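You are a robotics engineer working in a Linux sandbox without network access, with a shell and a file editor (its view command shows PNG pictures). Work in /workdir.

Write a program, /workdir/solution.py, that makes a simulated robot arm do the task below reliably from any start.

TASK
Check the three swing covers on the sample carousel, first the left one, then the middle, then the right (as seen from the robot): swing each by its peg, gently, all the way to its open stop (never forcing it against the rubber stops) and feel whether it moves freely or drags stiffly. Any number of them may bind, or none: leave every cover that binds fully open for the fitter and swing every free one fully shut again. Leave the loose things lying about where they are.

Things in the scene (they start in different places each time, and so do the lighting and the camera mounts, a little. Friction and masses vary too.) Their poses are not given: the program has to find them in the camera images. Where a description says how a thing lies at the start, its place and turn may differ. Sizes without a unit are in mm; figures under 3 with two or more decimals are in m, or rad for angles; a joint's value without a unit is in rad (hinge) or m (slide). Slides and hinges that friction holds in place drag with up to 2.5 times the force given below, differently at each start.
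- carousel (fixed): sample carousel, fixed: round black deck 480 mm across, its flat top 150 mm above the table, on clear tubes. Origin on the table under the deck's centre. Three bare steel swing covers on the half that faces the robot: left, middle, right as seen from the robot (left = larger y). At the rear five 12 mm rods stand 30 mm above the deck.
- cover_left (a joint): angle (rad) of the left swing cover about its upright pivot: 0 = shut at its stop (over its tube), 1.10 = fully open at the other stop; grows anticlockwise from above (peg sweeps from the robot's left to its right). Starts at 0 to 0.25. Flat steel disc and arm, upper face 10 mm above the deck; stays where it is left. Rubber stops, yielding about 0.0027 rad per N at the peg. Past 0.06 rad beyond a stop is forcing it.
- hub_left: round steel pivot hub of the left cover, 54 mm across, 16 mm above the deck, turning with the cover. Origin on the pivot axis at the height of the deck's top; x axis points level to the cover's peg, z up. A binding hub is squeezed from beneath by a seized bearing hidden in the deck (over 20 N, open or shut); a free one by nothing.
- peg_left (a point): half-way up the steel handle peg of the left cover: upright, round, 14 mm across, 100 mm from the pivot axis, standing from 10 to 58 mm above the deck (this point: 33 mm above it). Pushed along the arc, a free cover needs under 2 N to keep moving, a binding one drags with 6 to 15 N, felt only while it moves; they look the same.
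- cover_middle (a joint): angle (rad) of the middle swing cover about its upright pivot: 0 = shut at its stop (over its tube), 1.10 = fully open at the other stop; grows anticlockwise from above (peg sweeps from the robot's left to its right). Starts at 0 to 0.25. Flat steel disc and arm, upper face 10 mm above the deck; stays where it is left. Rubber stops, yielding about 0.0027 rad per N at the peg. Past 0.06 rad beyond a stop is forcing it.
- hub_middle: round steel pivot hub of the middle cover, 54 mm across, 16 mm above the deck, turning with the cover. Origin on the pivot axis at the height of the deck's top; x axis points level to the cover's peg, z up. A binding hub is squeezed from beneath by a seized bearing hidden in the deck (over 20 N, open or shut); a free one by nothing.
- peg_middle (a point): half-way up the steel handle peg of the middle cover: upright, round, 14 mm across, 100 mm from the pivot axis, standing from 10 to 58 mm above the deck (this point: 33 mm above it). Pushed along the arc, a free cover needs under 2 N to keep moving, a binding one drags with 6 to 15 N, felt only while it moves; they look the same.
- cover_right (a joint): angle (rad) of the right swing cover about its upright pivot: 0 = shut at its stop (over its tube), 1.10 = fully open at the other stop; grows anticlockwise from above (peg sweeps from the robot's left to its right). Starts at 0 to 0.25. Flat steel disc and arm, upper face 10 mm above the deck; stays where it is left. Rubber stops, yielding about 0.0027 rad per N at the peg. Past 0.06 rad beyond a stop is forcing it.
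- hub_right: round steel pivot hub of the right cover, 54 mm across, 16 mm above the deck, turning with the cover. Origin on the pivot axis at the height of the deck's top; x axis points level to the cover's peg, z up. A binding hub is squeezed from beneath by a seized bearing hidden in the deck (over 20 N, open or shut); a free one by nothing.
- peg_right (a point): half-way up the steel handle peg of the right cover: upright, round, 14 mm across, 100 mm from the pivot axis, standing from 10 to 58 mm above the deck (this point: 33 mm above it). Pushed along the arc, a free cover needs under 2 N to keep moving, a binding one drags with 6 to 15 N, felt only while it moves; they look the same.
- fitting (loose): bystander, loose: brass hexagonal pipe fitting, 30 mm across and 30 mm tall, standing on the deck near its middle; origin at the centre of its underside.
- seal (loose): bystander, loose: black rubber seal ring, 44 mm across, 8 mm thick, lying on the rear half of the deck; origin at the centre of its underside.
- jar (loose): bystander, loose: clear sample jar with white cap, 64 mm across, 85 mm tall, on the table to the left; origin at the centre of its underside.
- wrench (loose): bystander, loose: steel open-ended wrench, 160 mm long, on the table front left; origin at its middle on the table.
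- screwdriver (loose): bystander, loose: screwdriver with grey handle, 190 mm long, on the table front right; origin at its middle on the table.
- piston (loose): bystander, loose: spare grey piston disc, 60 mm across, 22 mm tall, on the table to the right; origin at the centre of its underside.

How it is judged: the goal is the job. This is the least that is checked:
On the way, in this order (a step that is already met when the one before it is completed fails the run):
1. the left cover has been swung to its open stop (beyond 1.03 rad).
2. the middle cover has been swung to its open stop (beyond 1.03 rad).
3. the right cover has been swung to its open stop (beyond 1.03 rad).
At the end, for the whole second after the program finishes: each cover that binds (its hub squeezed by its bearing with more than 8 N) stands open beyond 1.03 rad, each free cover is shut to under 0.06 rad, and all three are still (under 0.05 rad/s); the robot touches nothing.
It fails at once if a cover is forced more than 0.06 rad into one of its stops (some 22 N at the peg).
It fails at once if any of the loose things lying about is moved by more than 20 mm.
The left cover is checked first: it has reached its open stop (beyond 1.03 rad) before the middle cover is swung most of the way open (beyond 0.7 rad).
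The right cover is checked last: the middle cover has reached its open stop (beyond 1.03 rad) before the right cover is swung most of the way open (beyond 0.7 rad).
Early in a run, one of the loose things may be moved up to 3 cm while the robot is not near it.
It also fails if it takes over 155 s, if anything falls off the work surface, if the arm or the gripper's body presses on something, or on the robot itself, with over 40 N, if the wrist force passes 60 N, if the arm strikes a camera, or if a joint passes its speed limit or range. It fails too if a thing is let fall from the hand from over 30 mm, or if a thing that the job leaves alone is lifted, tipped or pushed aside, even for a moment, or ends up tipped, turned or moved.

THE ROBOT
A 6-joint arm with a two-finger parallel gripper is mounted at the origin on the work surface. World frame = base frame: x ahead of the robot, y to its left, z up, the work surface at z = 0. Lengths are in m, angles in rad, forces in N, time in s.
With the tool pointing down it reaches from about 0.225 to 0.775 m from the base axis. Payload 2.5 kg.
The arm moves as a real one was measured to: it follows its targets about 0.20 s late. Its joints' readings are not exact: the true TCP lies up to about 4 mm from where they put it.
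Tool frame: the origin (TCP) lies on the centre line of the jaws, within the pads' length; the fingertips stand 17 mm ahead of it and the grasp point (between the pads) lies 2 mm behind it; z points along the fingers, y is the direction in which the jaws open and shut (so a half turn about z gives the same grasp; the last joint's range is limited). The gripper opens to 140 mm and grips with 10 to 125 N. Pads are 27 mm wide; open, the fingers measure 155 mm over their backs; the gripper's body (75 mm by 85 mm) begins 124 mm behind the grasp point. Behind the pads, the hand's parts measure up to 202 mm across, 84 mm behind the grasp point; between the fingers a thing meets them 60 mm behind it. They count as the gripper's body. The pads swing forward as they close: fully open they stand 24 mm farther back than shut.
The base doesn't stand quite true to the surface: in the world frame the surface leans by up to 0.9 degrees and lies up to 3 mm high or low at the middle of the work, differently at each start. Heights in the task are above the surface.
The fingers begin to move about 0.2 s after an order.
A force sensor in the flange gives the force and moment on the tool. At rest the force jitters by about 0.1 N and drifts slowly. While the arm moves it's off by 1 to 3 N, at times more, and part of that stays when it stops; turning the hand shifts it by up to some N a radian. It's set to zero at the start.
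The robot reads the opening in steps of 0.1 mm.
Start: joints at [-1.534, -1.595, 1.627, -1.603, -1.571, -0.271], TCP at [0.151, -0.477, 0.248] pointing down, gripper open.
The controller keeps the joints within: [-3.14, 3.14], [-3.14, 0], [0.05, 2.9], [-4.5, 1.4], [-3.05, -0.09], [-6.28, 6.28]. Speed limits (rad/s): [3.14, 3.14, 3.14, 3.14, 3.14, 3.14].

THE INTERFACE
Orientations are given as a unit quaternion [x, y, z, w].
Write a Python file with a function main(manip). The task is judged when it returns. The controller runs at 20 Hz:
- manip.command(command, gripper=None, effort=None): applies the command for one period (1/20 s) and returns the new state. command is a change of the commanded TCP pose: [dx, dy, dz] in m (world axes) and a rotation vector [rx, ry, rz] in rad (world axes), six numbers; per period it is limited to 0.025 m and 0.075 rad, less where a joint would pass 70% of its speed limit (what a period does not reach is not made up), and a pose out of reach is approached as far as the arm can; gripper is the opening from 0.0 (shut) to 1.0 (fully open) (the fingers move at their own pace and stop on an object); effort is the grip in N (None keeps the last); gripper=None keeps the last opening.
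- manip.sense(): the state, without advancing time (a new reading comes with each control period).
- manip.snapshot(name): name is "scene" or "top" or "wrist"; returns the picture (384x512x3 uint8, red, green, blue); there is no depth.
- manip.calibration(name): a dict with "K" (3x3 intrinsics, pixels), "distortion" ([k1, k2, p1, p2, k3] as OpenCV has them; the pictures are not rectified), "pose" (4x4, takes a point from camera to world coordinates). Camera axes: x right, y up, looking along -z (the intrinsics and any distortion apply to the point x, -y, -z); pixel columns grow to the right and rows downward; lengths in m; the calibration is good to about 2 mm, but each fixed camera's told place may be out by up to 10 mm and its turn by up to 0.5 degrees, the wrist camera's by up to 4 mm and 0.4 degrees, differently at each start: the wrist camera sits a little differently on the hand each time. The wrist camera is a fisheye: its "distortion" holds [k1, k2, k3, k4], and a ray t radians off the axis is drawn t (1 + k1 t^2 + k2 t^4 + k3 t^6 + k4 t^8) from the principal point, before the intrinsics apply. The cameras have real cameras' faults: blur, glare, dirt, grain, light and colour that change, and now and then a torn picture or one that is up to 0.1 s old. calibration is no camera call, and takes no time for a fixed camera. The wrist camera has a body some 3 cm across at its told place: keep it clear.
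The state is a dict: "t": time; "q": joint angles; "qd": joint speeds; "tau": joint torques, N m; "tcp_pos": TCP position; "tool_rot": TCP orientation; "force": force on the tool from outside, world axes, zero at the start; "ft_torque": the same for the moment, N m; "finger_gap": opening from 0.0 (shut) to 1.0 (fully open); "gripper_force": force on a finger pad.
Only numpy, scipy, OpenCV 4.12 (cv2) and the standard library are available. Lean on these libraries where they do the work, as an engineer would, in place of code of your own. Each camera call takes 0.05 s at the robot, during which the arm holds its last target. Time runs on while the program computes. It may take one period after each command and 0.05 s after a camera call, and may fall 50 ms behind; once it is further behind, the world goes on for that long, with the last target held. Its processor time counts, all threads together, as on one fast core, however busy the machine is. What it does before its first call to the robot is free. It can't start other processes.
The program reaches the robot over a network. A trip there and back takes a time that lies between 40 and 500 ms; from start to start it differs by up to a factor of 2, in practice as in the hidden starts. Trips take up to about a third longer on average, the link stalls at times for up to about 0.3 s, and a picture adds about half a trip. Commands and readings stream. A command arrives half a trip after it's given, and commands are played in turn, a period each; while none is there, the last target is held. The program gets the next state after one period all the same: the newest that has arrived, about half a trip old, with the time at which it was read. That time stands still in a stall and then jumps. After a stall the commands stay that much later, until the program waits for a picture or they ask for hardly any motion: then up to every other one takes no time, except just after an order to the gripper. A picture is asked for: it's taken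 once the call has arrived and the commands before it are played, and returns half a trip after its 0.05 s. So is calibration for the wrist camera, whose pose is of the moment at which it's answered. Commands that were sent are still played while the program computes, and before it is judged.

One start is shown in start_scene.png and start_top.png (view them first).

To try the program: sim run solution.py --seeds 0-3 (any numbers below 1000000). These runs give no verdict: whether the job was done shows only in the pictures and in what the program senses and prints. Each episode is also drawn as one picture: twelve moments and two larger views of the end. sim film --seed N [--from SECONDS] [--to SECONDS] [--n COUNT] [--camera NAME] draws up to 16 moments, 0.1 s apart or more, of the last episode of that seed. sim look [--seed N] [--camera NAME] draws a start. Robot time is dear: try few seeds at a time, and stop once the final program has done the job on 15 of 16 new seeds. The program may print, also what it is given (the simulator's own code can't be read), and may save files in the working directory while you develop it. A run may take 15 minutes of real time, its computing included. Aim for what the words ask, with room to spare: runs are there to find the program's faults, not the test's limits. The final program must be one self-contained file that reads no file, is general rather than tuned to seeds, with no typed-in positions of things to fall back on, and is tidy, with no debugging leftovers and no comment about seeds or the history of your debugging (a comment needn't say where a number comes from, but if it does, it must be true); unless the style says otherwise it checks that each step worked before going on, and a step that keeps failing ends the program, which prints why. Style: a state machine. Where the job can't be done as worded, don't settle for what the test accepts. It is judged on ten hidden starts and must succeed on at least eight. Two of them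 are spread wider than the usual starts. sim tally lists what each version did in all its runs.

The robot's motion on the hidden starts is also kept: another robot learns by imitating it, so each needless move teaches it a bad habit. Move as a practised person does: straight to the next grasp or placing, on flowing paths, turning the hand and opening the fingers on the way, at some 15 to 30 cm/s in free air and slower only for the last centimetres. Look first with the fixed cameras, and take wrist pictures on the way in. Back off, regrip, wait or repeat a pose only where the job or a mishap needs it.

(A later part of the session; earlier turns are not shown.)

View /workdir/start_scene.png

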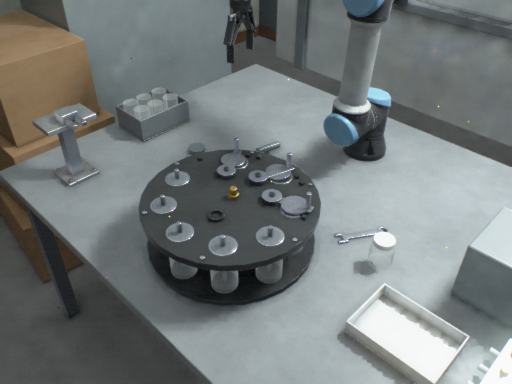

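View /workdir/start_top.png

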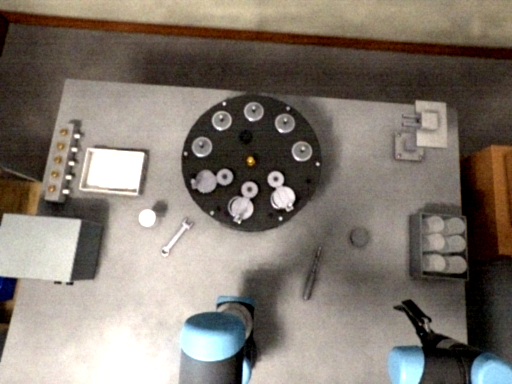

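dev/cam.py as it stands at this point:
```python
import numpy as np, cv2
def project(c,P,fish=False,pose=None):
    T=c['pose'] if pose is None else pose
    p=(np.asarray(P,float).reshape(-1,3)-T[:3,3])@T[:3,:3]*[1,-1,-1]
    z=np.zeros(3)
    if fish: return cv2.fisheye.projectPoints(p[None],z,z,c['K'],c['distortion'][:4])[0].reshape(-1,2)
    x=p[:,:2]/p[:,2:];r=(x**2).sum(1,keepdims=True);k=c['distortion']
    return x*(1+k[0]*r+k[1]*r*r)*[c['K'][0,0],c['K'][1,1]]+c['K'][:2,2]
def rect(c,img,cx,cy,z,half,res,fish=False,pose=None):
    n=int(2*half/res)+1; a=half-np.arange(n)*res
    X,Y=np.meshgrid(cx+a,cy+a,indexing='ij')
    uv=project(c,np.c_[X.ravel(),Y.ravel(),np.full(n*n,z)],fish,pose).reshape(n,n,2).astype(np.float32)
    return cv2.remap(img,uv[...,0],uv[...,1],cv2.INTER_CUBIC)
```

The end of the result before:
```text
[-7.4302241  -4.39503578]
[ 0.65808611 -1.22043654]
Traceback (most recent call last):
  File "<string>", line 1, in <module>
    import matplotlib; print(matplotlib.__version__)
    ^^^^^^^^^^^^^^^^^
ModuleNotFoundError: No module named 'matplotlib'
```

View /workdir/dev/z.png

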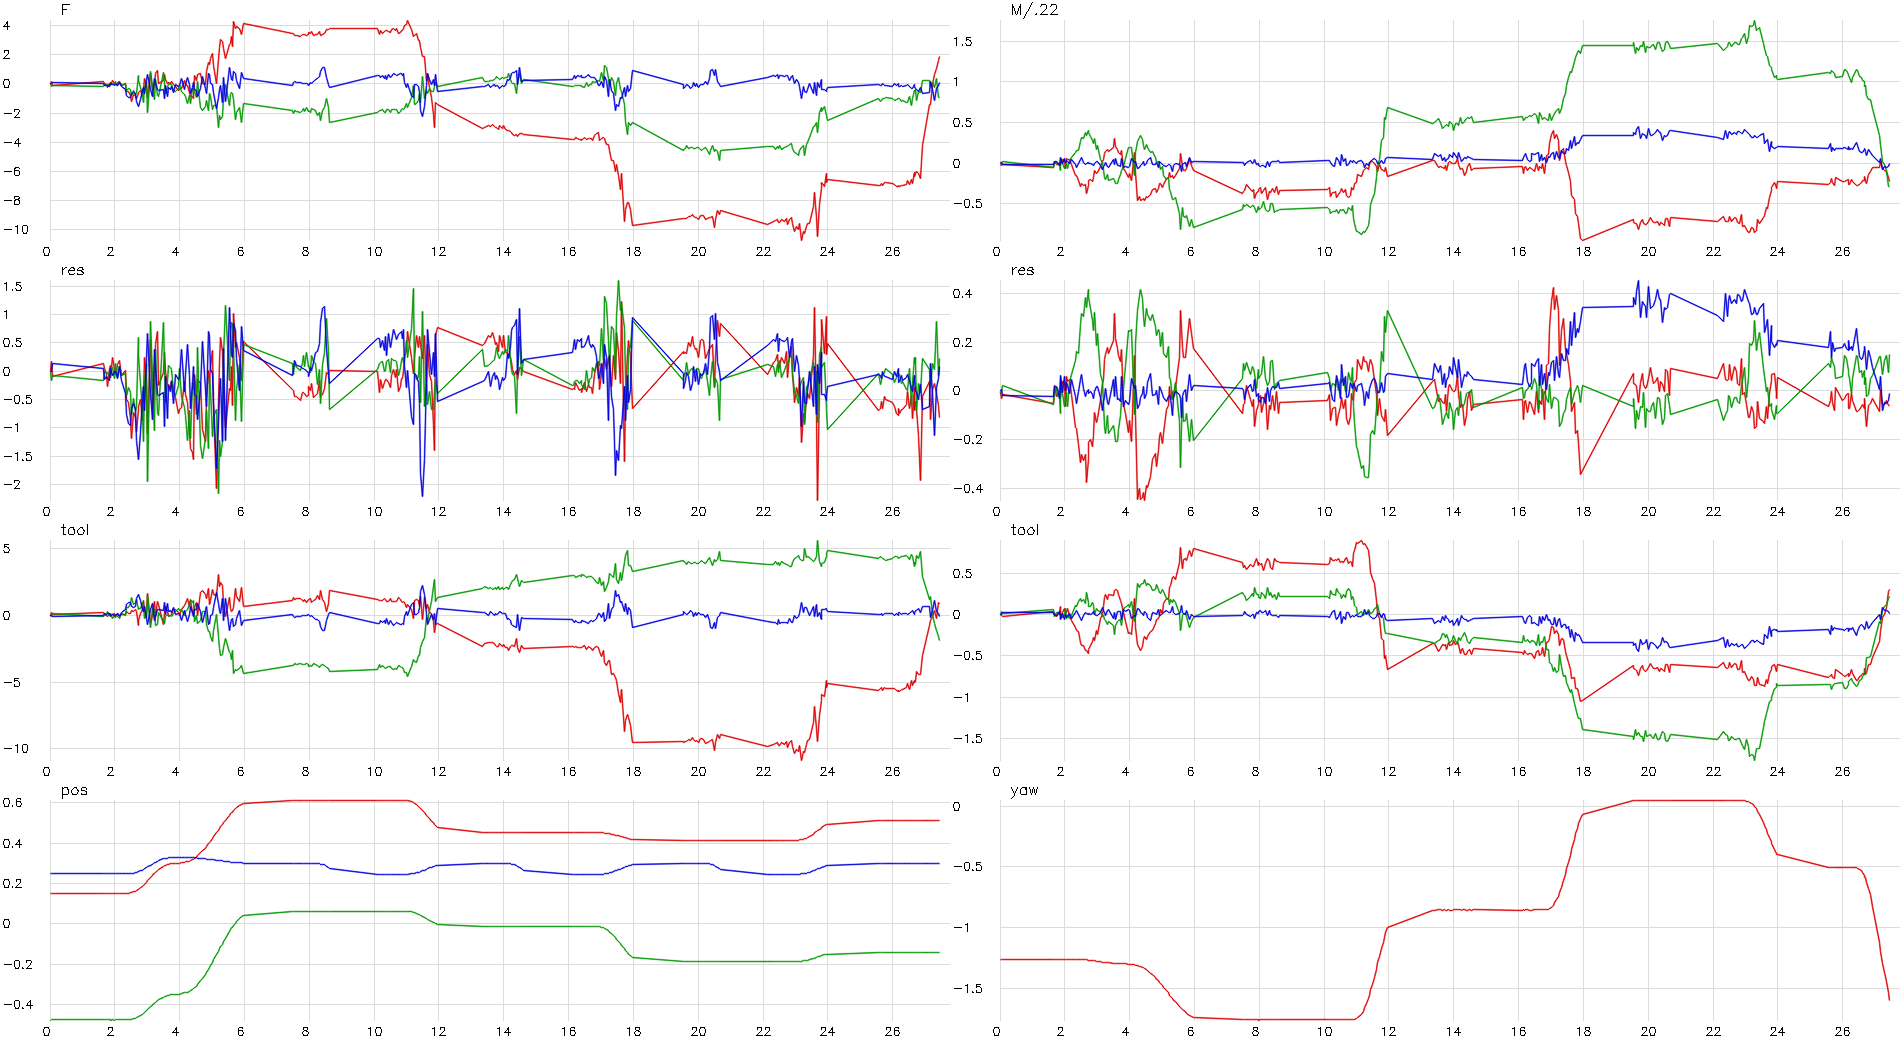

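```bash
cd /workdir; python3 -c "
import sys;sys.path.insert(0,'dev')
from cam import *;import pickle
log,p=pickle.load(open('dev/d1.pkl','rb'))
o=[]
for i in (2,4,6):
  im,c,s=p[i]
  r=rect(c,im,.54,-.10,.16,.2,.0006,True); o.append((255*(r/255.)**3).astype(np.uint8))
w=[cv2.resize(p[0][0][170:270,x:x+100],(667,667),interpolation=cv2.INTER_CUBIC) for x in (125,300)]+[cv2.resize(p[4][0][150:250,210:310],(667,667),interpolation=cv2.INTER_CUBIC)]
cv2.imwrite('dev/z.png',np.vstack([np.hstack(o),np.hstack(w)])[...,::-1])"
```

View /workdir/dev/z.png

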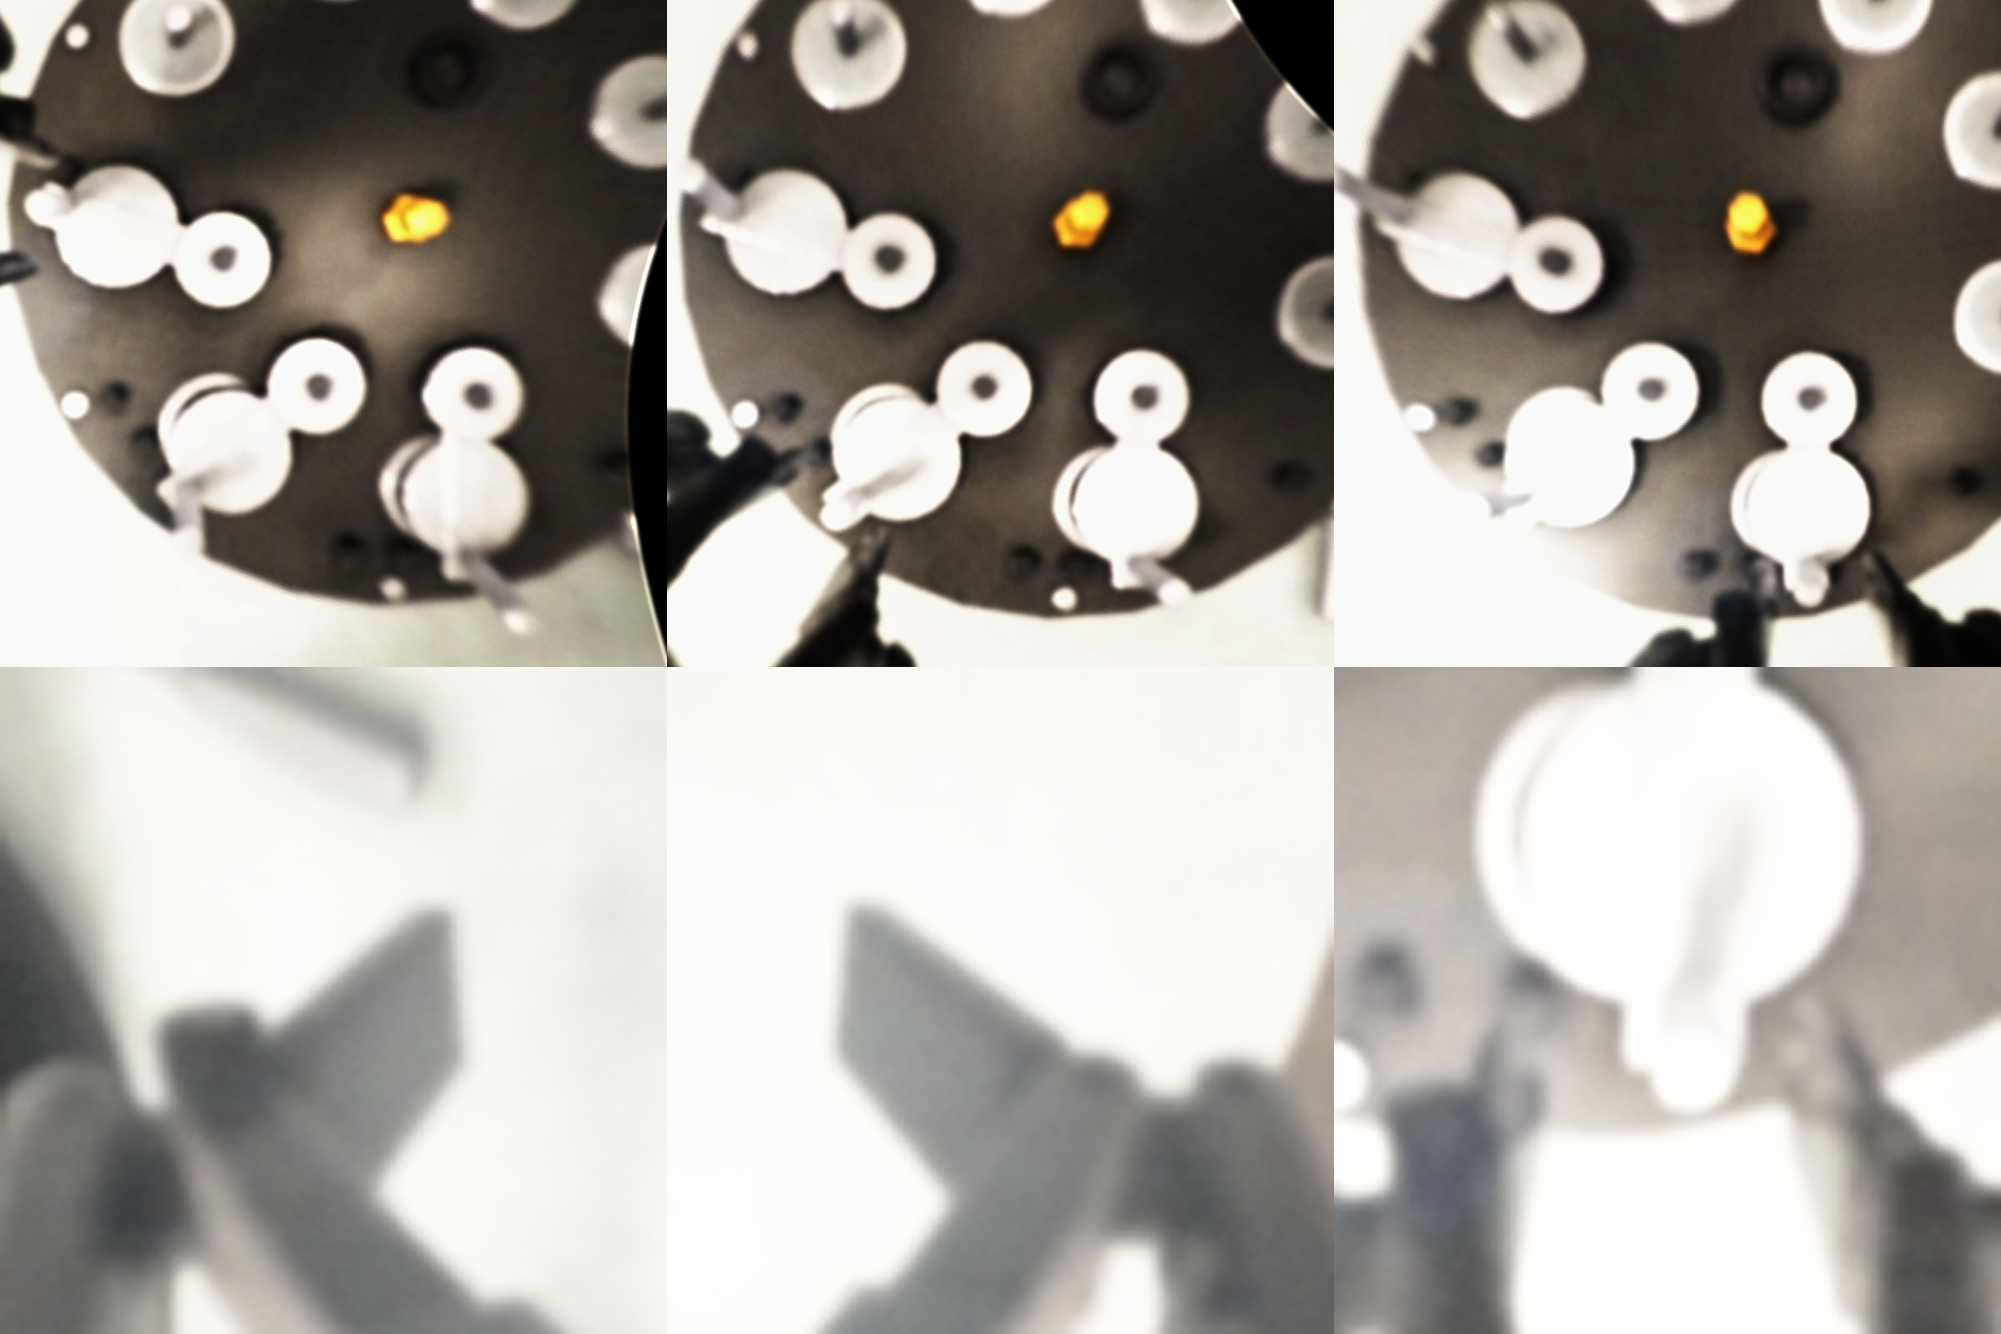

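```bash
cd /workdir; cat > dev/layout.py <<'E'
import sys;sys.path.insert(0,'dev')
from cam import *;import pickle
from scipy.ndimage import map_coordinates, gaussian_filter1d
from scipy.optimize import least_squares
np.set_printoptions(precision=1,suppress=True,linewidth=170)
log,p=pickle.load(open('dev/d1.pkl','rb'))
def circ(c,im,ctr,r,z,arc=(0,2*np.pi),pol=1,fish=True,w=.008):
    g=im.astype(float).mean(2)
    q=np.r_[ctr,r]
    for ww in (w,.005,.003):
        a=np.linspace(*arc,48); n=np.c_[np.cos(a),np.sin(a)]; s=np.linspace(-ww,ww,41)
        P=q[:2]+n[:,None]*(q[2]+s)[None,:,None]
        uv=project(c,np.c_[P.reshape(-1,2),np.full(48*41,z)],fish)
        v=map_coordinates(g,uv.T[::-1],order=3,mode='nearest').reshape(48,41)
        k=(-pol*gaussian_filter1d(v,2,axis=1,order=1)).argmax(1); E=P[np.arange(48),k]
        o=least_squares(lambda q:np.linalg.norm(E-q[:2],axis=1)-q[2],q,loss='cauchy',f_scale=.0005,x_scale=.001);q=o.x
    return q
C=np.array([.612,-.14]);yaw=np.radians(-29);u=lambda a:np.array([np.cos(a),np.sin(a)])
for i in range(1,8):
    im,c,s=p[i]
    H=[circ(c,im,C+.107*u(yaw+np.radians(128+52*k)),.027,.166) for k in range(3)]
    L=[circ(c,im,C+.173*u(yaw+np.radians(78-39*k)),.035,.152) for k in range(5)]
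    b=[np.radians(x) for x in (73,128,179)]
    D=[circ(c,im,H[k][:2]+.065*u(b[k]),.036,.16,(b[k]+.6,b[k]+2.5)) for k in range(3)]
    Tb=[circ(c,im,H[k][:2]+.065*u(b[k]-.2),.035,.152,(b[k]-2.5,b[k]-1)) for k in (1,2)]
    print(i,'hub',*(np.array(H)*1e3),'\n  lid',*(np.array(L)*1e3),'\n  disc',*(np.array(D)*1e3),'tube',*(np.array(Tb)*1e3))
    H=np.array(H)[:,:2];print('   hub d',np.linalg.norm(H-np.roll(H,1,0),axis=1)*1e3)
E
python3 dev/layout.py
```

```text
1 hub [585.  -32.6  28.6] [510.6 -88.6  28.8] [ 505.3 -181.    29.1] 
  lid [720.9  -6.   36.3] [ 780.4 -106.7   36.1] [ 761.8 -221.9   35.6] [ 675.4 -300.1   35.7] [ 559.1 -306.8   35.9] 
  disc [605.4  30.9  38. ] [468.2 -39.2  36.5] [ 440.9 -182.6   35.1] tube [474.3 -32.3  39.8] [ 443.6 -154.9   24.2]
   hub d [168.5  93.1  92.6]
2 hub [584.8 -32.5  28.5] [510.5 -88.2  28.5] [ 505.  -180.1   28.9] 
  lid [720.8  -5.9  36. ] [ 779.6 -106.2   35.9] [ 761.3 -221.6   35.6] [ 675.  -298.4   35.3] [ 559.6 -301.4   33.5] 
  disc [604.8  31.   37.5] [468.3 -38.7  36.5] [ 440.9 -182.1   34.6] tube [475.2 -31.9  38.8] [ 444.4 -155.7   25. ]
   hub d [167.8  92.8  92.1]
3 hub [581.3 -33.1  28.3] [506.6 -89.3  28.6] [ 501.5 -182.1   28.5] 
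  lid [716.1  -6.7  36.4] [ 775.7 -107.4   37. ] [ 757.1 -221.5   36.4] [ 670.6 -299.8   35.3] [ 554.9 -307.3   35.3] 
  disc [599.4  30.   36.3] [465.2 -38.8  38. ] [ 437.7 -182.9   36.5] tube [473.1 -32.9  37.3] [ 436.7 -168.7   35.6]
   hub d [169.   93.5  92.9]
4 hub [581.7 -33.   28.2] [506.7 -89.4  28.2] [ 501.8 -182.    28. ] 
  lid [716.6  -7.1  36.3] [ 775.2 -107.9   37. ] [ 755.8 -222.4   36.4] [ 668.6 -298.6   34.2] [ 554.5 -307.1   35.1] 
  disc [599.6  29.8  36.1] [465.2 -38.9  37.6] [ 437.5 -183.5   35.3] tube [473.8 -32.8  36.8] [ 437.1 -167.4   34.2]
   hub d [169.   93.8  92.7]
5 hub [580.1 -36.   27.7] [515.5 -97.6  31.4] [ 510.8 -182.7   26.4] 
  lid [712.8 -10.5  36.3] [ 770.4 -110.9   36.5] [ 752.9 -224.3   37.9] [ 667.4 -302.6   36.3] [ 552.  -310.1   36.2] 
  disc [598.   25.9  37.4] [461.5 -43.2  36.8] [ 435.4 -186.9   35.2] tube [438.6 -78.2  90.1] [ 434.4 -172.6   36.7]
   hub d [162.3  89.3  85.3]
6 hub [587.7 -33.7  34.6] [522.7 -95.3  30.4] [ 513.2 -182.3   27. ] 
  lid [712.7 -10.8  36.3] [ 782.2 -109.2   47.6] [ 750.8 -225.6   36.2] [ 667.  -302.4   35.9] [ 552.  -309.8   35.8] 
  disc [599.4  25.5  38. ] [461.1 -52.7  27.9] [ 435.7 -186.    35.6] tube [482.2 -39.   51.1] [ 428.6 -248.   110.9]
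   hub d [166.2  89.5  87.5]
7 hub [598.2 -33.9  29. ] [516.2 -90.2  30.1] [ 516.2 -188.9   31. ] 
  lid [714.8  -8.2  37.4] [ 773.3 -109.4   36.9] [ 755.3 -224.1   37. ] [ 669.2 -301.7   36.3] [ 553.  -309.2   36.7] 
  disc [622.   28.7  51.3] [456.  -59.9  14.4] [ 435.8 -183.2   37. ] tube [483.  -41.5  45.4] [ 466.5 -210.9   63.6]
   hub d [175.3  99.4  98.6]
```

```bash
cd /workdir; cat > dev/vis.py <<'E'
import cv2
import numpy as np
from scipy.optimize import least_squares
from scipy.ndimage import gaussian_filter1d
from scipy.spatial.transform import Rotation

DECK_HEIGHT = 0.150
DECK_RADIUS = 0.240
HUB_CIRCLE, HUB_BEARINGS = 0.106, np.radians([128.5, 180.0, 231.5])
HUB_RADIUS, HUB_TOP = 0.027, 0.016
LID_CIRCLE, LID_BEARINGS = 0.172, np.radians([78.0, 39.0, 0.0, -39.0, -78.0])
LID_RADIUS, LID_TOP = 0.035, 0.002
DISC_ARM, DISC_RADIUS, DISC_TOP = 0.065, 0.035, 0.010
PEG_ARM = 0.100
OPEN_ANGLE = 1.10
SHUT_BEARINGS = HUB_BEARINGS - OPEN_ANGLE / 2

class Fault(Exception):
    pass

def unit(angle):
    """Level unit vector(s) at the given bearing(s)."""
    angle = np.asarray(angle, float)
    return np.stack([np.cos(angle), np.sin(angle), np.zeros_like(angle)], axis=-1)

UP = np.array([0.0, 0.0, 1.0])

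class View:
    """One picture together with the camera that took it."""

    def __init__(self, image, calibration, pose, fisheye):
        self.grey = image.astype(np.float32).mean(axis=2)
        self.K = np.asarray(calibration["K"], float)
        self.distortion = np.asarray(calibration["distortion"], float)
        self.pose = np.asarray(pose, float)
        self.fisheye = fisheye

    def project(self, points):
        local = (points.reshape(-1, 3) - self.pose[:3, 3]) @ self.pose[:3, :3] * [1, -1, -1]
        if self.fisheye:
            flat = local[:, :2] / np.maximum(local[:, 2:], 1e-3)
            pixels = cv2.fisheye.distortPoints(flat[None], self.K, self.distortion[:4])
        else:
            pixels = cv2.projectPoints(local, np.zeros(3), np.zeros(3), self.K, self.distortion)[0]
        return pixels.reshape(points.shape[:-1] + (2,))

    def sample(self, pixels):
        return cv2.remap(self.grey, pixels.astype(np.float32), None, cv2.INTER_CUBIC,
                         borderMode=cv2.BORDER_REPLICATE)

    def edges(self, points, tangents, normals, reach):
        """Look up to `reach` pixels to either side of an outline for its bright-to-dark edge."""
        pixels = self.project(points)
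        along = self.project(points + 1e-3 * tangents) - pixels
        across = along[:, ::-1] * [1, -1] / np.linalg.norm(along, axis=1, keepdims=True)
        across *= np.sign(np.sum(across * (self.project(points + 1e-3 * normals) - pixels), axis=1))[:, None]
        step = 0.25
        offsets = np.arange(-reach - 2, reach + 2 + step / 2, step)
        profiles = self.sample(pixels[:, None] + offsets[:, None] * across[:, None])
        fall = -gaussian_filter1d(profiles, 0.8 / step, axis=1, order=1, mode="nearest") / step
        inside = np.abs(offsets) <= reach
        fall, offsets = fall[:, inside], offsets[inside]
        best = fall.argmax(axis=1)
        found = (best > 0) & (best < len(offsets) - 1) & (fall.max(axis=1) > 2.0)
        return pixels + offsets[best, None] * across, across, found

    def fit(self, outline, guess, spread, reaches):
        """Fit the parameters of `outline` to the picture; returns them and the share of the outline seen."""
        guess, spread = np.append(guess, 0.0), np.append(spread, 0.5)  # last: how far bright parts bloom
        x = guess
        for reach in reaches:
            edge, across, found = self.edges(*outline(x[:-1]), reach)

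            def misses(x):
                return np.sum((edge - self.project(outline(x[:-1])[0])) * across, axis=1) - x[-1]

            def residuals(x):
                soft = misses(x)[found] / (0.15 * reach)
                return np.append(soft / (1 + soft ** 2) ** 0.375, (x - guess) / spread)

            x = least_squares(residuals, x, x_scale=spread, max_nfev=8).x
        self.bloom=x[-1]; self.dbg=(edge,misses(x),found)
        return x[:-1], found & (np.abs(misses(x)) < 1.0)

def arc(centre, radius, bearings):
    normals = unit(bearings)
    return np.stack([centre + radius * normals, unit(bearings + np.pi / 2), normals])

class Carousel:
    """Pose of the deck (centre of its top, yaw, lean) and the angles of the three covers."""

    def __init__(self, x):
        self.x = np.array(x, float)
        self.centre, self.yaw, self.angles = self.x[:3], self.x[3], self.x[6:]
        self.rotation = (Rotation.from_rotvec([*self.x[4:6], 0]) * Rotation.from_rotvec(self.yaw * UP)).as_matrix()

    def peg(self, k, angle, height):
        local = HUB_CIRCLE * unit(HUB_BEARINGS[k]) + PEG_ARM * unit(SHUT_BEARINGS[k] + angle) + height * UP
        return self.centre + self.rotation @ local

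    def bearing(self, k, angle):
        return self.yaw + SHUT_BEARINGS[k] + angle

    def place(self, arcs):
        outline = np.concatenate(arcs, axis=1) @ self.rotation.T
        outline[0] += self.centre
        return outline

    def outline(self):
        return self.place(FIXED_ARCS + [disc_arc(k, angle) for k, angle in enumerate(self.angles)])

def disc_arc(k, angle):
    """Leading edge of a cover's disc: the trailing edge merges with the rim of the tube beneath."""
    bearing = SHUT_BEARINGS[k] + angle
    centre = HUB_CIRCLE * unit(HUB_BEARINGS[k]) + DISC_ARM * unit(bearing) + DISC_TOP * UP
    return arc(centre, DISC_RADIUS, bearing + np.linspace(0.8, 2.4, 20))

FIXED_ARCS = (
    [arc(HUB_CIRCLE * unit(b) + HUB_TOP * UP, HUB_RADIUS, b + np.linspace(0.9, 2 * np.pi - 0.9, 36)) for b in HUB_BEARINGS]
    + [arc(LID_CIRCLE * unit(b) + LID_TOP * UP, LID_RADIUS, np.linspace(0, 2 * np.pi, 24, endpoint=False)) for b in LID_BEARINGS])

def match_deck(view, centre, span, yaws):
    """Coarse place and yaw of the deck: correlate its pattern with the picture laid flat at deck height."""
    cell = 0.005
    radius = int(DECK_RADIUS / cell)
    nx, ny = (radius + int(s / cell) for s in span)
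    grid = np.stack(np.meshgrid(centre[0] + cell * np.arange(-nx, nx + 1), centre[1] + cell * np.arange(-ny, ny + 1),
                                [DECK_HEIGHT + DISC_TOP]), axis=-1)[:, :, 0]

    def band(image):
        return cv2.GaussianBlur(image, (0, 0), 1.0) - cv2.GaussianBlur(image, (0, 0), 4.0)

    flat = band(view.sample(view.project(grid)))
    flat /= np.sqrt(cv2.GaussianBlur(flat ** 2, (0, 0), 8.0)) + 2.0
    best = (-1.0,)
    for yaw in yaws:
        pattern = np.zeros((2 * radius + 1,) * 2, np.float32)
        hubs = HUB_CIRCLE * unit(yaw + HUB_BEARINGS)
        for spots, size in ((hubs, HUB_RADIUS), (hubs + DISC_ARM * unit(yaw + SHUT_BEARINGS + 0.1), DISC_RADIUS),
                            (LID_CIRCLE * unit(yaw + LID_BEARINGS), LID_RADIUS)):
            for spot in spots:
                cv2.circle(pattern, np.rint(16 * (spot[:2] / cell + radius)).astype(int), round(16 * size / cell), 1.0, -1, shift=4)
        _, score, _, (i, j) = cv2.minMaxLoc(cv2.matchTemplate(flat, band(pattern), cv2.TM_CCOEFF_NORMED))
        if score > best[0]:
            best = (score, grid[j + radius, i + radius, :2], yaw)
    return best

def scan_angles(view, deck, angles):
    """For each cover, the one of `angles` at which its disc's leading edge shows best."""
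    best = []
    for k in range(3):
        points, _, normals = deck.place([disc_arc(k, a) for a in angles]).reshape(3, len(angles), -1, 3)
        fall = view.sample(view.project(points - 0.003 * normals)) - view.sample(view.project(points + 0.003 * normals))
        best.append(angles[np.argmax(np.percentile(fall, 30, axis=1))])
    return best

def find_carousel(view, centre, span, yaws, angles):
    score, (x, y), yaw = match_deck(view, centre, span, yaws)
    deck = Carousel([x, y, DECK_HEIGHT, yaw, 0, 0, 0.1, 0.1, 0.1])
    spread = [0.01, 0.01, 0.004, 0.05, 0.01, 0.01]
    pose, _ = view.fit(lambda x: Carousel(x).place(FIXED_ARCS), deck.x[:6], spread, (5, 3) if view.fisheye else (3,))
    guess = np.r_[pose[:2], DECK_HEIGHT, pose[3], 0, 0, scan_angles(view, Carousel(pose), angles)]
    x, seen = view.fit(lambda x: Carousel(x).outline(), guess, spread + [0.1] * 3, (2, 2), np.r_[pose, guess[6:]])
    return Carousel(x), score, seen

def pad_outline(shift):
    """Silhouette of the two open pads in the tool frame, as the wrist camera sees it."""
    X, Y, Z = np.eye(3)
    parts = []
    for side in (-1, 1):
        s = np.linspace(0, 1, 12)[:, None]
        tip = [0, side * 0.070, -0.007] + X * (0.020 * s - 0.010)
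        near = [0.0135, side * 0.0775, -0.007] - Z * (0.006 + 0.030 * s)
        far = [-0.0135, side * 0.070, -0.007] - Z * (0.006 + 0.030 * s)
        for points, tangent, inward in ((tip, X, -Z), (near, Z, -X), (far, Z, X)):
            parts.append(np.stack(np.broadcast_arrays(points + shift, tangent, inward)))
    return np.concatenate(parts, axis=1)
E
python3 - <<'E'
import re
s=open('/workdir/dev/vis.py').read()
s=s.replace("def fit(self, outline, guess, spread, reaches):","def fit(self, outline, guess, spread, reaches, start=None):").replace("        x = guess\n","        x = guess if start is None else np.append(start, 0.0)\n")
open('/workdir/dev/vis.py','w').write(s)
E
cat > dev/t1.py <<'E'
import sys;sys.path.insert(0,'dev')
from vis import *;import pickle,time
np.set_printoptions(precision=4,suppress=True,linewidth=170)
def draw(v,f=2):
    im=cv2.cvtColor(cv2.resize(v.grey.astype(np.uint8),None,fx=f,fy=f,interpolation=cv2.INTER_CUBIC),cv2.COLOR_GRAY2BGR)
    for e,m,ok in zip(*v.dbg): cv2.circle(im,((e+.5)*f).astype(int),1,(0,200,0) if ok and abs(m)<1 else (0,0,255),-1)
    return im
def mount(c,s):
    T=np.eye(4);T[:3,:3]=Rotation.from_quat(s['tool_rot']).as_matrix();T[:3,3]=s['tcp_pos'];return T,np.linalg.inv(T)@c['pose']
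if __name__=='__main__':
  d=pickle.load(open('dev/d0_32507.pkl','rb'));log,p=pickle.load(open('dev/d1.pkl','rb'))
  A=np.arange(-.05,.36,.02)
  for im in d['top'][1]+[cv2.imread('pics/look_%d.png'%i) for i in range(1,13,2)]+[cv2.imread('start_top.png')]:
    t=time.process_time();v=View(im,d['top'][0],d['top'][0]['pose'],False)
    D,sc,seen=find_carousel(v,[.6,0],(.2,.35),np.arange(-.9,.91,.06),A);print(D.x,sc,seen.mean(),v.bloom,time.process_time()-t)
  for im in d['wrist'][1]+[p[0][0]]:
    T,X=mount(*p[0][1:]);v0=View(im,p[0][1],X,True)
    sh,seen=v0.fit(pad_outline,np.zeros(3),[.003]*3,(7,3,2));print(sh,seen.mean(),v0.bloom,v0.dbg[1].reshape(6,-1).mean(1))
  X[:3,3]-=sh
  for im,c,s in p[1:]:
    t=time.process_time();v=View(im,c,mount(c,s)[0]@X,True)
    D,sc,seen=find_carousel(v,[.612,-.14],(.04,.04),-.5+np.array([-.04,0,.04]),A);print(D.x,sc,seen.mean(),v.bloom,time.process_time()-t)
    if im is p[2][0]: o=draw(v)
  cv2.imwrite('dev/z.png',np.hstack([draw(v0),o]))
E
python3 dev/t1.py
```

View /workdir/dev/z.png

```text
[ 0.6079 -0.1387  0.1661 -0.5041 -0.0098 -0.0277  0.0829  0.1871  0.155 ] 0.7017161250114441 1.0 -0.07365871800632663 0.12035405599999982
[ 0.6079 -0.1387  0.1659 -0.5042 -0.0107 -0.028   0.0847  0.1888  0.1562] 0.7016112208366394 1.0 -0.07384257462562296 0.10559317099999999
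[ 0.6078 -0.1387  0.1665 -0.5043 -0.0095 -0.0268  0.0863  0.189   0.1502] 0.7016547918319702 1.0 -0.08410898648070708 0.1034041699999999
[ 0.6417  0.0786  0.144  -0.0916 -0.0107 -0.0103  0.1942  0.2625  0.2235] 0.6996016502380371 1.0 -0.1567081934749616 0.10587729099999987
[ 0.6334 -0.1047  0.1438 -0.6106  0.0048 -0.0146  0.186   0.2425  0.1809] 0.7224727869033813 1.0 -0.12765213041354623 0.10996880200000003
[ 0.6627 -0.071   0.1534  0.0092  0.005  -0.0463  0.1383  0.0948  0.2056] 0.7308091521263123 1.0 -0.12942380381123522 0.10645430099999986
[ 0.654  -0.0677  0.1368  0.0057  0.011  -0.015   0.0879  0.1346  0.1143] 0.7194026112556458 1.0 -0.13625600865100163 0.11190060300000004
[ 0.6241  0.0931  0.1591  0.1323  0.0129 -0.0274  0.1246  0.2298  0.0033] 0.7304913997650146 1.0 -0.13220720128546481 0.108898312
[ 0.6054 -0.0361  0.1591 -0.1711 -0.0042 -0.0468  0.1073  0.0611  0.1114] 0.7857491374015808 1.0 -0.10493502916543093 0.10980798199999997
[ 0.6498 -0.0429  0.1536 -0.0578 -0.0006 -0.0123  0.2005  0.2346  0.1464] 0.7225348353385925 1.0 -0.0903581045568751 0.1046474909999997
[-0.0035  0.0022  0.0001] 1.0 1.2661383367783157 [ 0.2703  0.0523 -0.1824 -0.1285 -0.0494  0.1738]
[-0.0035  0.0021  0.    ] 1.0 1.2430839655345296 [ 0.2879  0.0961 -0.1705 -0.1198 -0.0715  0.1965]
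[-0.0035  0.0022 -0.0004] 1.0 1.2336050670054146 [ 0.1819  0.0973 -0.1539 -0.2186 -0.0509  0.2037]
[-0.0035  0.0022 -0.0002] 1.0 1.2476016775597225 [ 0.2275  0.1204 -0.1585 -0.1836 -0.0846  0.1762]
[ 0.6075 -0.1406  0.1571 -0.4862  0.0123 -0.0106  0.0954  0.1702  0.1316] 0.6910029649734497 0.9236111111111112 0.235927653520654 0.06725070500000019
[ 0.6065 -0.1401  0.155  -0.4903  0.0157 -0.0122  0.0854  0.1737  0.1477] 0.6360586881637573 0.8298611111111112 0.416461663533802 0.06633926599999995
[ 0.604  -0.1398  0.1549 -0.4893  0.006  -0.0103  0.101   0.1856  0.16  ] 0.657938539981842 0.9479166666666666 0.4105636268434067 0.0751004390000003
[ 0.6038 -0.1398  0.1541 -0.4925  0.0032 -0.0119  0.0994  0.1871  0.1643] 0.6070273518562317 0.8715277777777778 0.42392865356187354 0.07314233899999989
[ 0.6012 -0.1408  0.1541 -0.4941 -0.0025 -0.0013  0.1102  0.2099  0.1562] 0.6995541453361511 0.9513888888888888 0.5488468206091651 0.07245852799999986
[ 0.6016 -0.1409  0.1524 -0.4954  0.0019 -0.0018  0.111   0.2102  0.1572] 0.6277176141738892 0.8680555555555556 0.49732272197267097 0.07055614700000001
[ 0.6045 -0.1412  0.1556 -0.4954 -0.0027 -0.0013  0.1493  0.1736  0.1508] 0.5825707912445068 0.8854166666666666 0.6824421203590857 0.07394229799999996
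[ 0.6035 -0.1442  0.1551 -0.5046 -0.0119 -0.0093 -0.03    0.2094  0.1527] 0.39254385232925415 0.6388888888888888 0.587435977640125 0.07351733799999982
```

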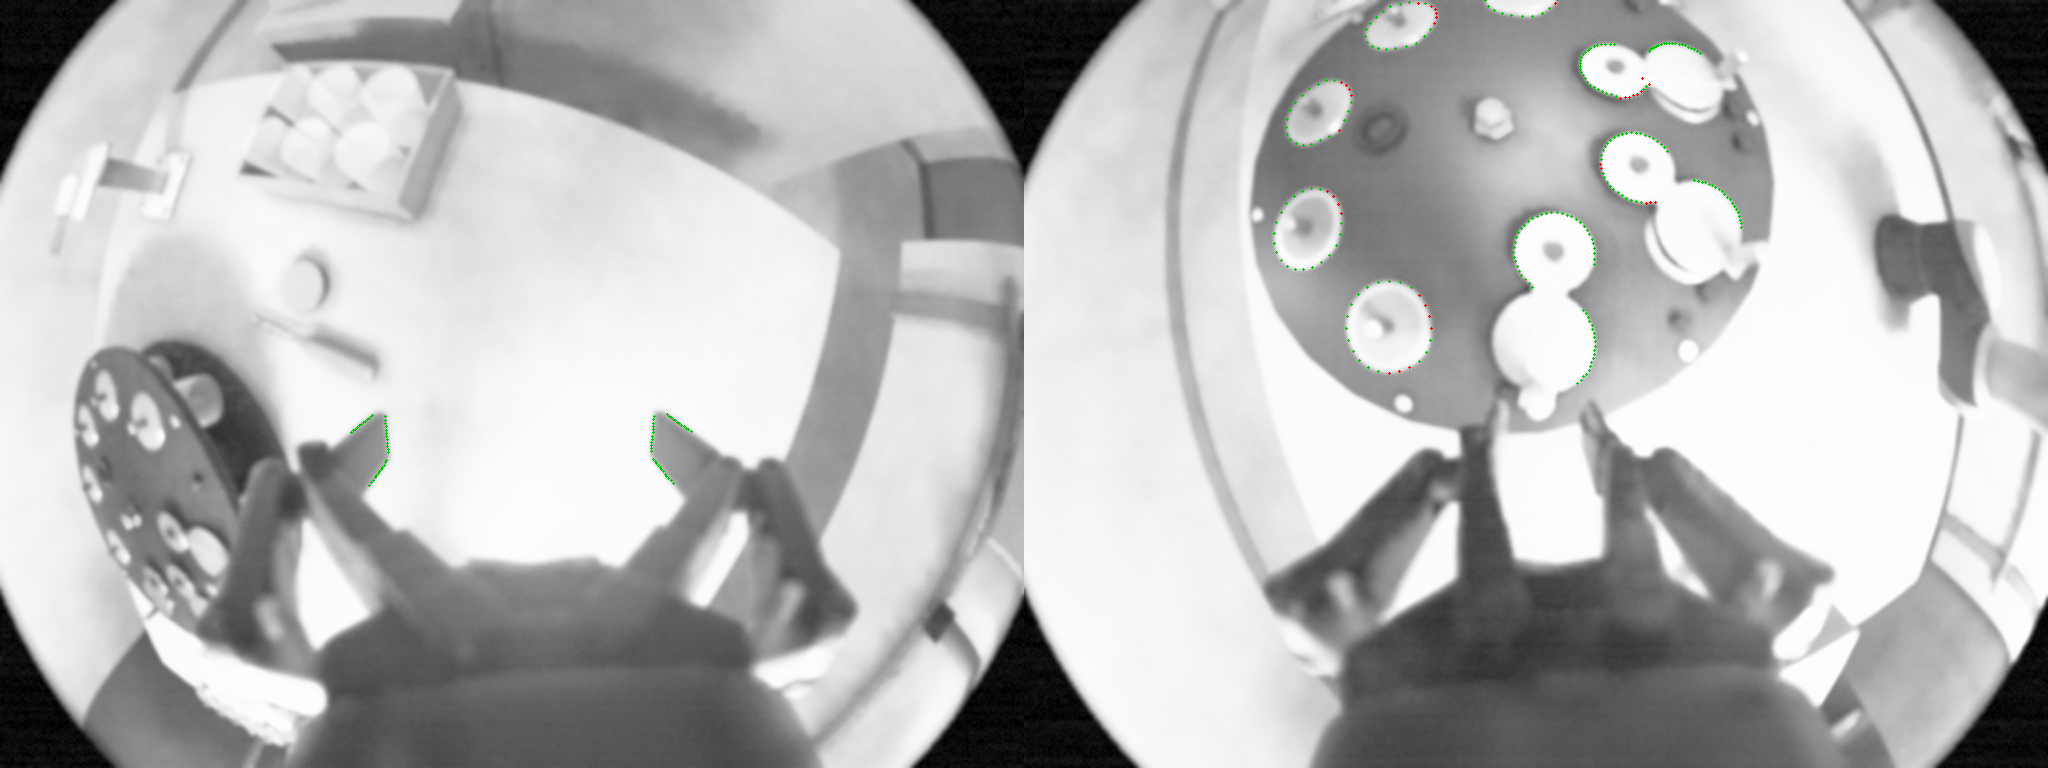

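```bash
cd /workdir; cat > dev/bundle.py <<'E'
import sys;sys.path.insert(0,'dev')
from t1 import *
def model(g,x,ang):
    hc,hb,lc,lb,lr,lz,da,dr,dz,sh=g
    HB=np.pi+np.array([-1,0,1])*hb
    A=[arc(hc*unit(b)+.016*UP,.027,b+np.linspace(.9,2*np.pi-.9,36)) for b in HB]
    A+=[arc(lc*unit(b*lb)+lz*UP,lr,np.linspace(0,2*np.pi,24,endpoint=False)) for b in (2,1,0,-1,-2)]
    A+=[arc(hc*unit(b)+da*unit(b-.55+a)+.01*UP,dr,b-.55+a+np.r_[np.linspace(.7,2.4,20),-np.linspace(.5,.9,6)]) for b,a in zip(HB,ang)]
    A+=[arc(hc*unit(b)+da*unit(b+sh)+lz*UP,lr,b+sh-np.linspace(1.3,2.3,12)) for b in HB[1:]]
    return Carousel(np.r_[x,ang]).place(A)
depth=np.r_[[.016]*108,[.002]*120,[.008]*78,[.002]*24]
log,p=pickle.load(open('dev/d1.pkl','rb'))
V=[];X0=[]
for im,c,s in p[1:7]:
    T,X=mount(c,s);X[:3,3]-=[-.0035,.0022,0];v=View(im,c,T@X,True);V.append(v)
    X0.append(np.r_[find_carousel(v,[.612,-.14],(.04,.04),[-.5],np.arange(0,.3,.02))[0].x[:6],.4])
g=np.array([.106,np.radians(51.5),.172,np.radians(39),.035,.002,.065,.035,.01,-.55]);z=np.r_[g,.1,.19,.16,np.ravel(X0)]
for reach in (3,2,2):
    E=[]
    for i,v in enumerate(V):
        o=model(z[:10],z[13+7*i:19+7*i],z[10:13]);e,a,f=v.edges(*o,reach)
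        f&=np.sum((v.project(o[0]-depth[:,None]*UP)-v.project(o[0]))*a,1)<.7;f&=(e[:,1]>3);E.append((e,a,f))
    def res(z):
        return np.concatenate([(np.sum((e-v.project(model(z[:10],z[13+7*i:19+7*i],z[10:13])[0]))*a,1)-z[19+7*i])[f] for i,(v,(e,a,f)) in enumerate(zip(V,E))]+[(z[15::7]-.152)/.003])
    o=least_squares(res,z,loss='cauchy',f_scale=.3,x_scale='jac',max_nfev=15);z=o.x
    print(z[:13],np.degrees(z[[1,3]]),np.median(abs(o.fun)))
print(z[13:].reshape(-1,7))
for r in z[13:].reshape(-1,7):
    D=Carousel(np.r_[r[:6],0,0,0]);print([(D.centre+D.rotation@(z[0]*unit(np.pi+k*z[1])))*1e3 for k in(-1,0,1)])
for i in (1,3):
  e,a,f=E[i];V[i].dbg=(e,np.sum((e-V[i].project(model(z[:10],z[13+7*i:19+7*i],z[10:13])[0]))*a,1)*2-2*z[19+7*i],f)
  V[i].dbg=[q[f] for q in V[i].dbg]
cv2.imwrite('dev/z.png',np.hstack([draw(V[i],3)[:750,300:1250] for i in (1,3)]))
E
python3 dev/bundle.py
```

View /workdir/dev/z.png

```text
[   0.1091    0.8737    0.1728    0.6818    0.034     0.0024    0.0646    0.0352 -727.5025   -0.5734    0.0463    0.1694    0.1676] [50.0567 39.0661] 0.162972270456482
[    0.1092     0.8731     0.1729     0.6819     0.034      0.0022     0.0645     0.0352 -7713.3158    -0.5727     0.0457     0.1692     0.1693] [50.024  39.0721] 0.1816011786427646
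[      0.1092       0.8729       0.1729       0.6821       0.034        0.0022       0.0645       0.0352 -121617.2051      -0.5723       0.0444       0.1685       0.1689] [50.0141 39.0832] 0.17695454853223425
[[ 0.6094 -0.1425  0.1534 -0.4902  0.0148 -0.0038  0.739 ]
 [ 0.6092 -0.1423  0.1521 -0.4906  0.0169 -0.0044  0.7681]
 [ 0.6067 -0.1413  0.1522 -0.4877  0.0115  0.0008  0.8147]
 [ 0.6067 -0.1416  0.1517 -0.4905  0.0113 -0.0005  0.8423]
 [ 0.6038 -0.1416  0.1513 -0.4913  0.0063  0.0092  1.0002]
 [ 0.6042 -0.1417  0.1503 -0.4922  0.0084  0.0109  0.9347]]
[array([586.916 , -35.7018, 154.9285]), array([513.1189, -91.1129, 153.8261]), array([ 508.1607, -183.2602,  152.44  ])]
[array([586.6855, -35.5197, 153.7711]), array([512.8692, -90.9019, 152.5111]), array([ 507.8788, -183.0444,  150.9326])]
[array([583.9709, -34.5119, 153.4383]), array([510.3097, -90.1115, 152.8576]), array([ 505.5779, -182.275 ,  151.8004])]
[array([584.2578, -34.7485, 152.8979]), array([510.4461, -90.1473, 152.2318]), array([ 505.4646, -182.2978,  151.184 ])]
[array([581.4105, -34.7368, 152.1845]), array([507.5526, -90.077 , 152.5158]), array([ 502.4893, -182.2274,  151.9846])]
[array([581.9456, -34.8225, 151.4175]), array([508.0394, -90.098 , 151.7627]), array([ 502.8935, -182.2427,  151.0494])]
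```

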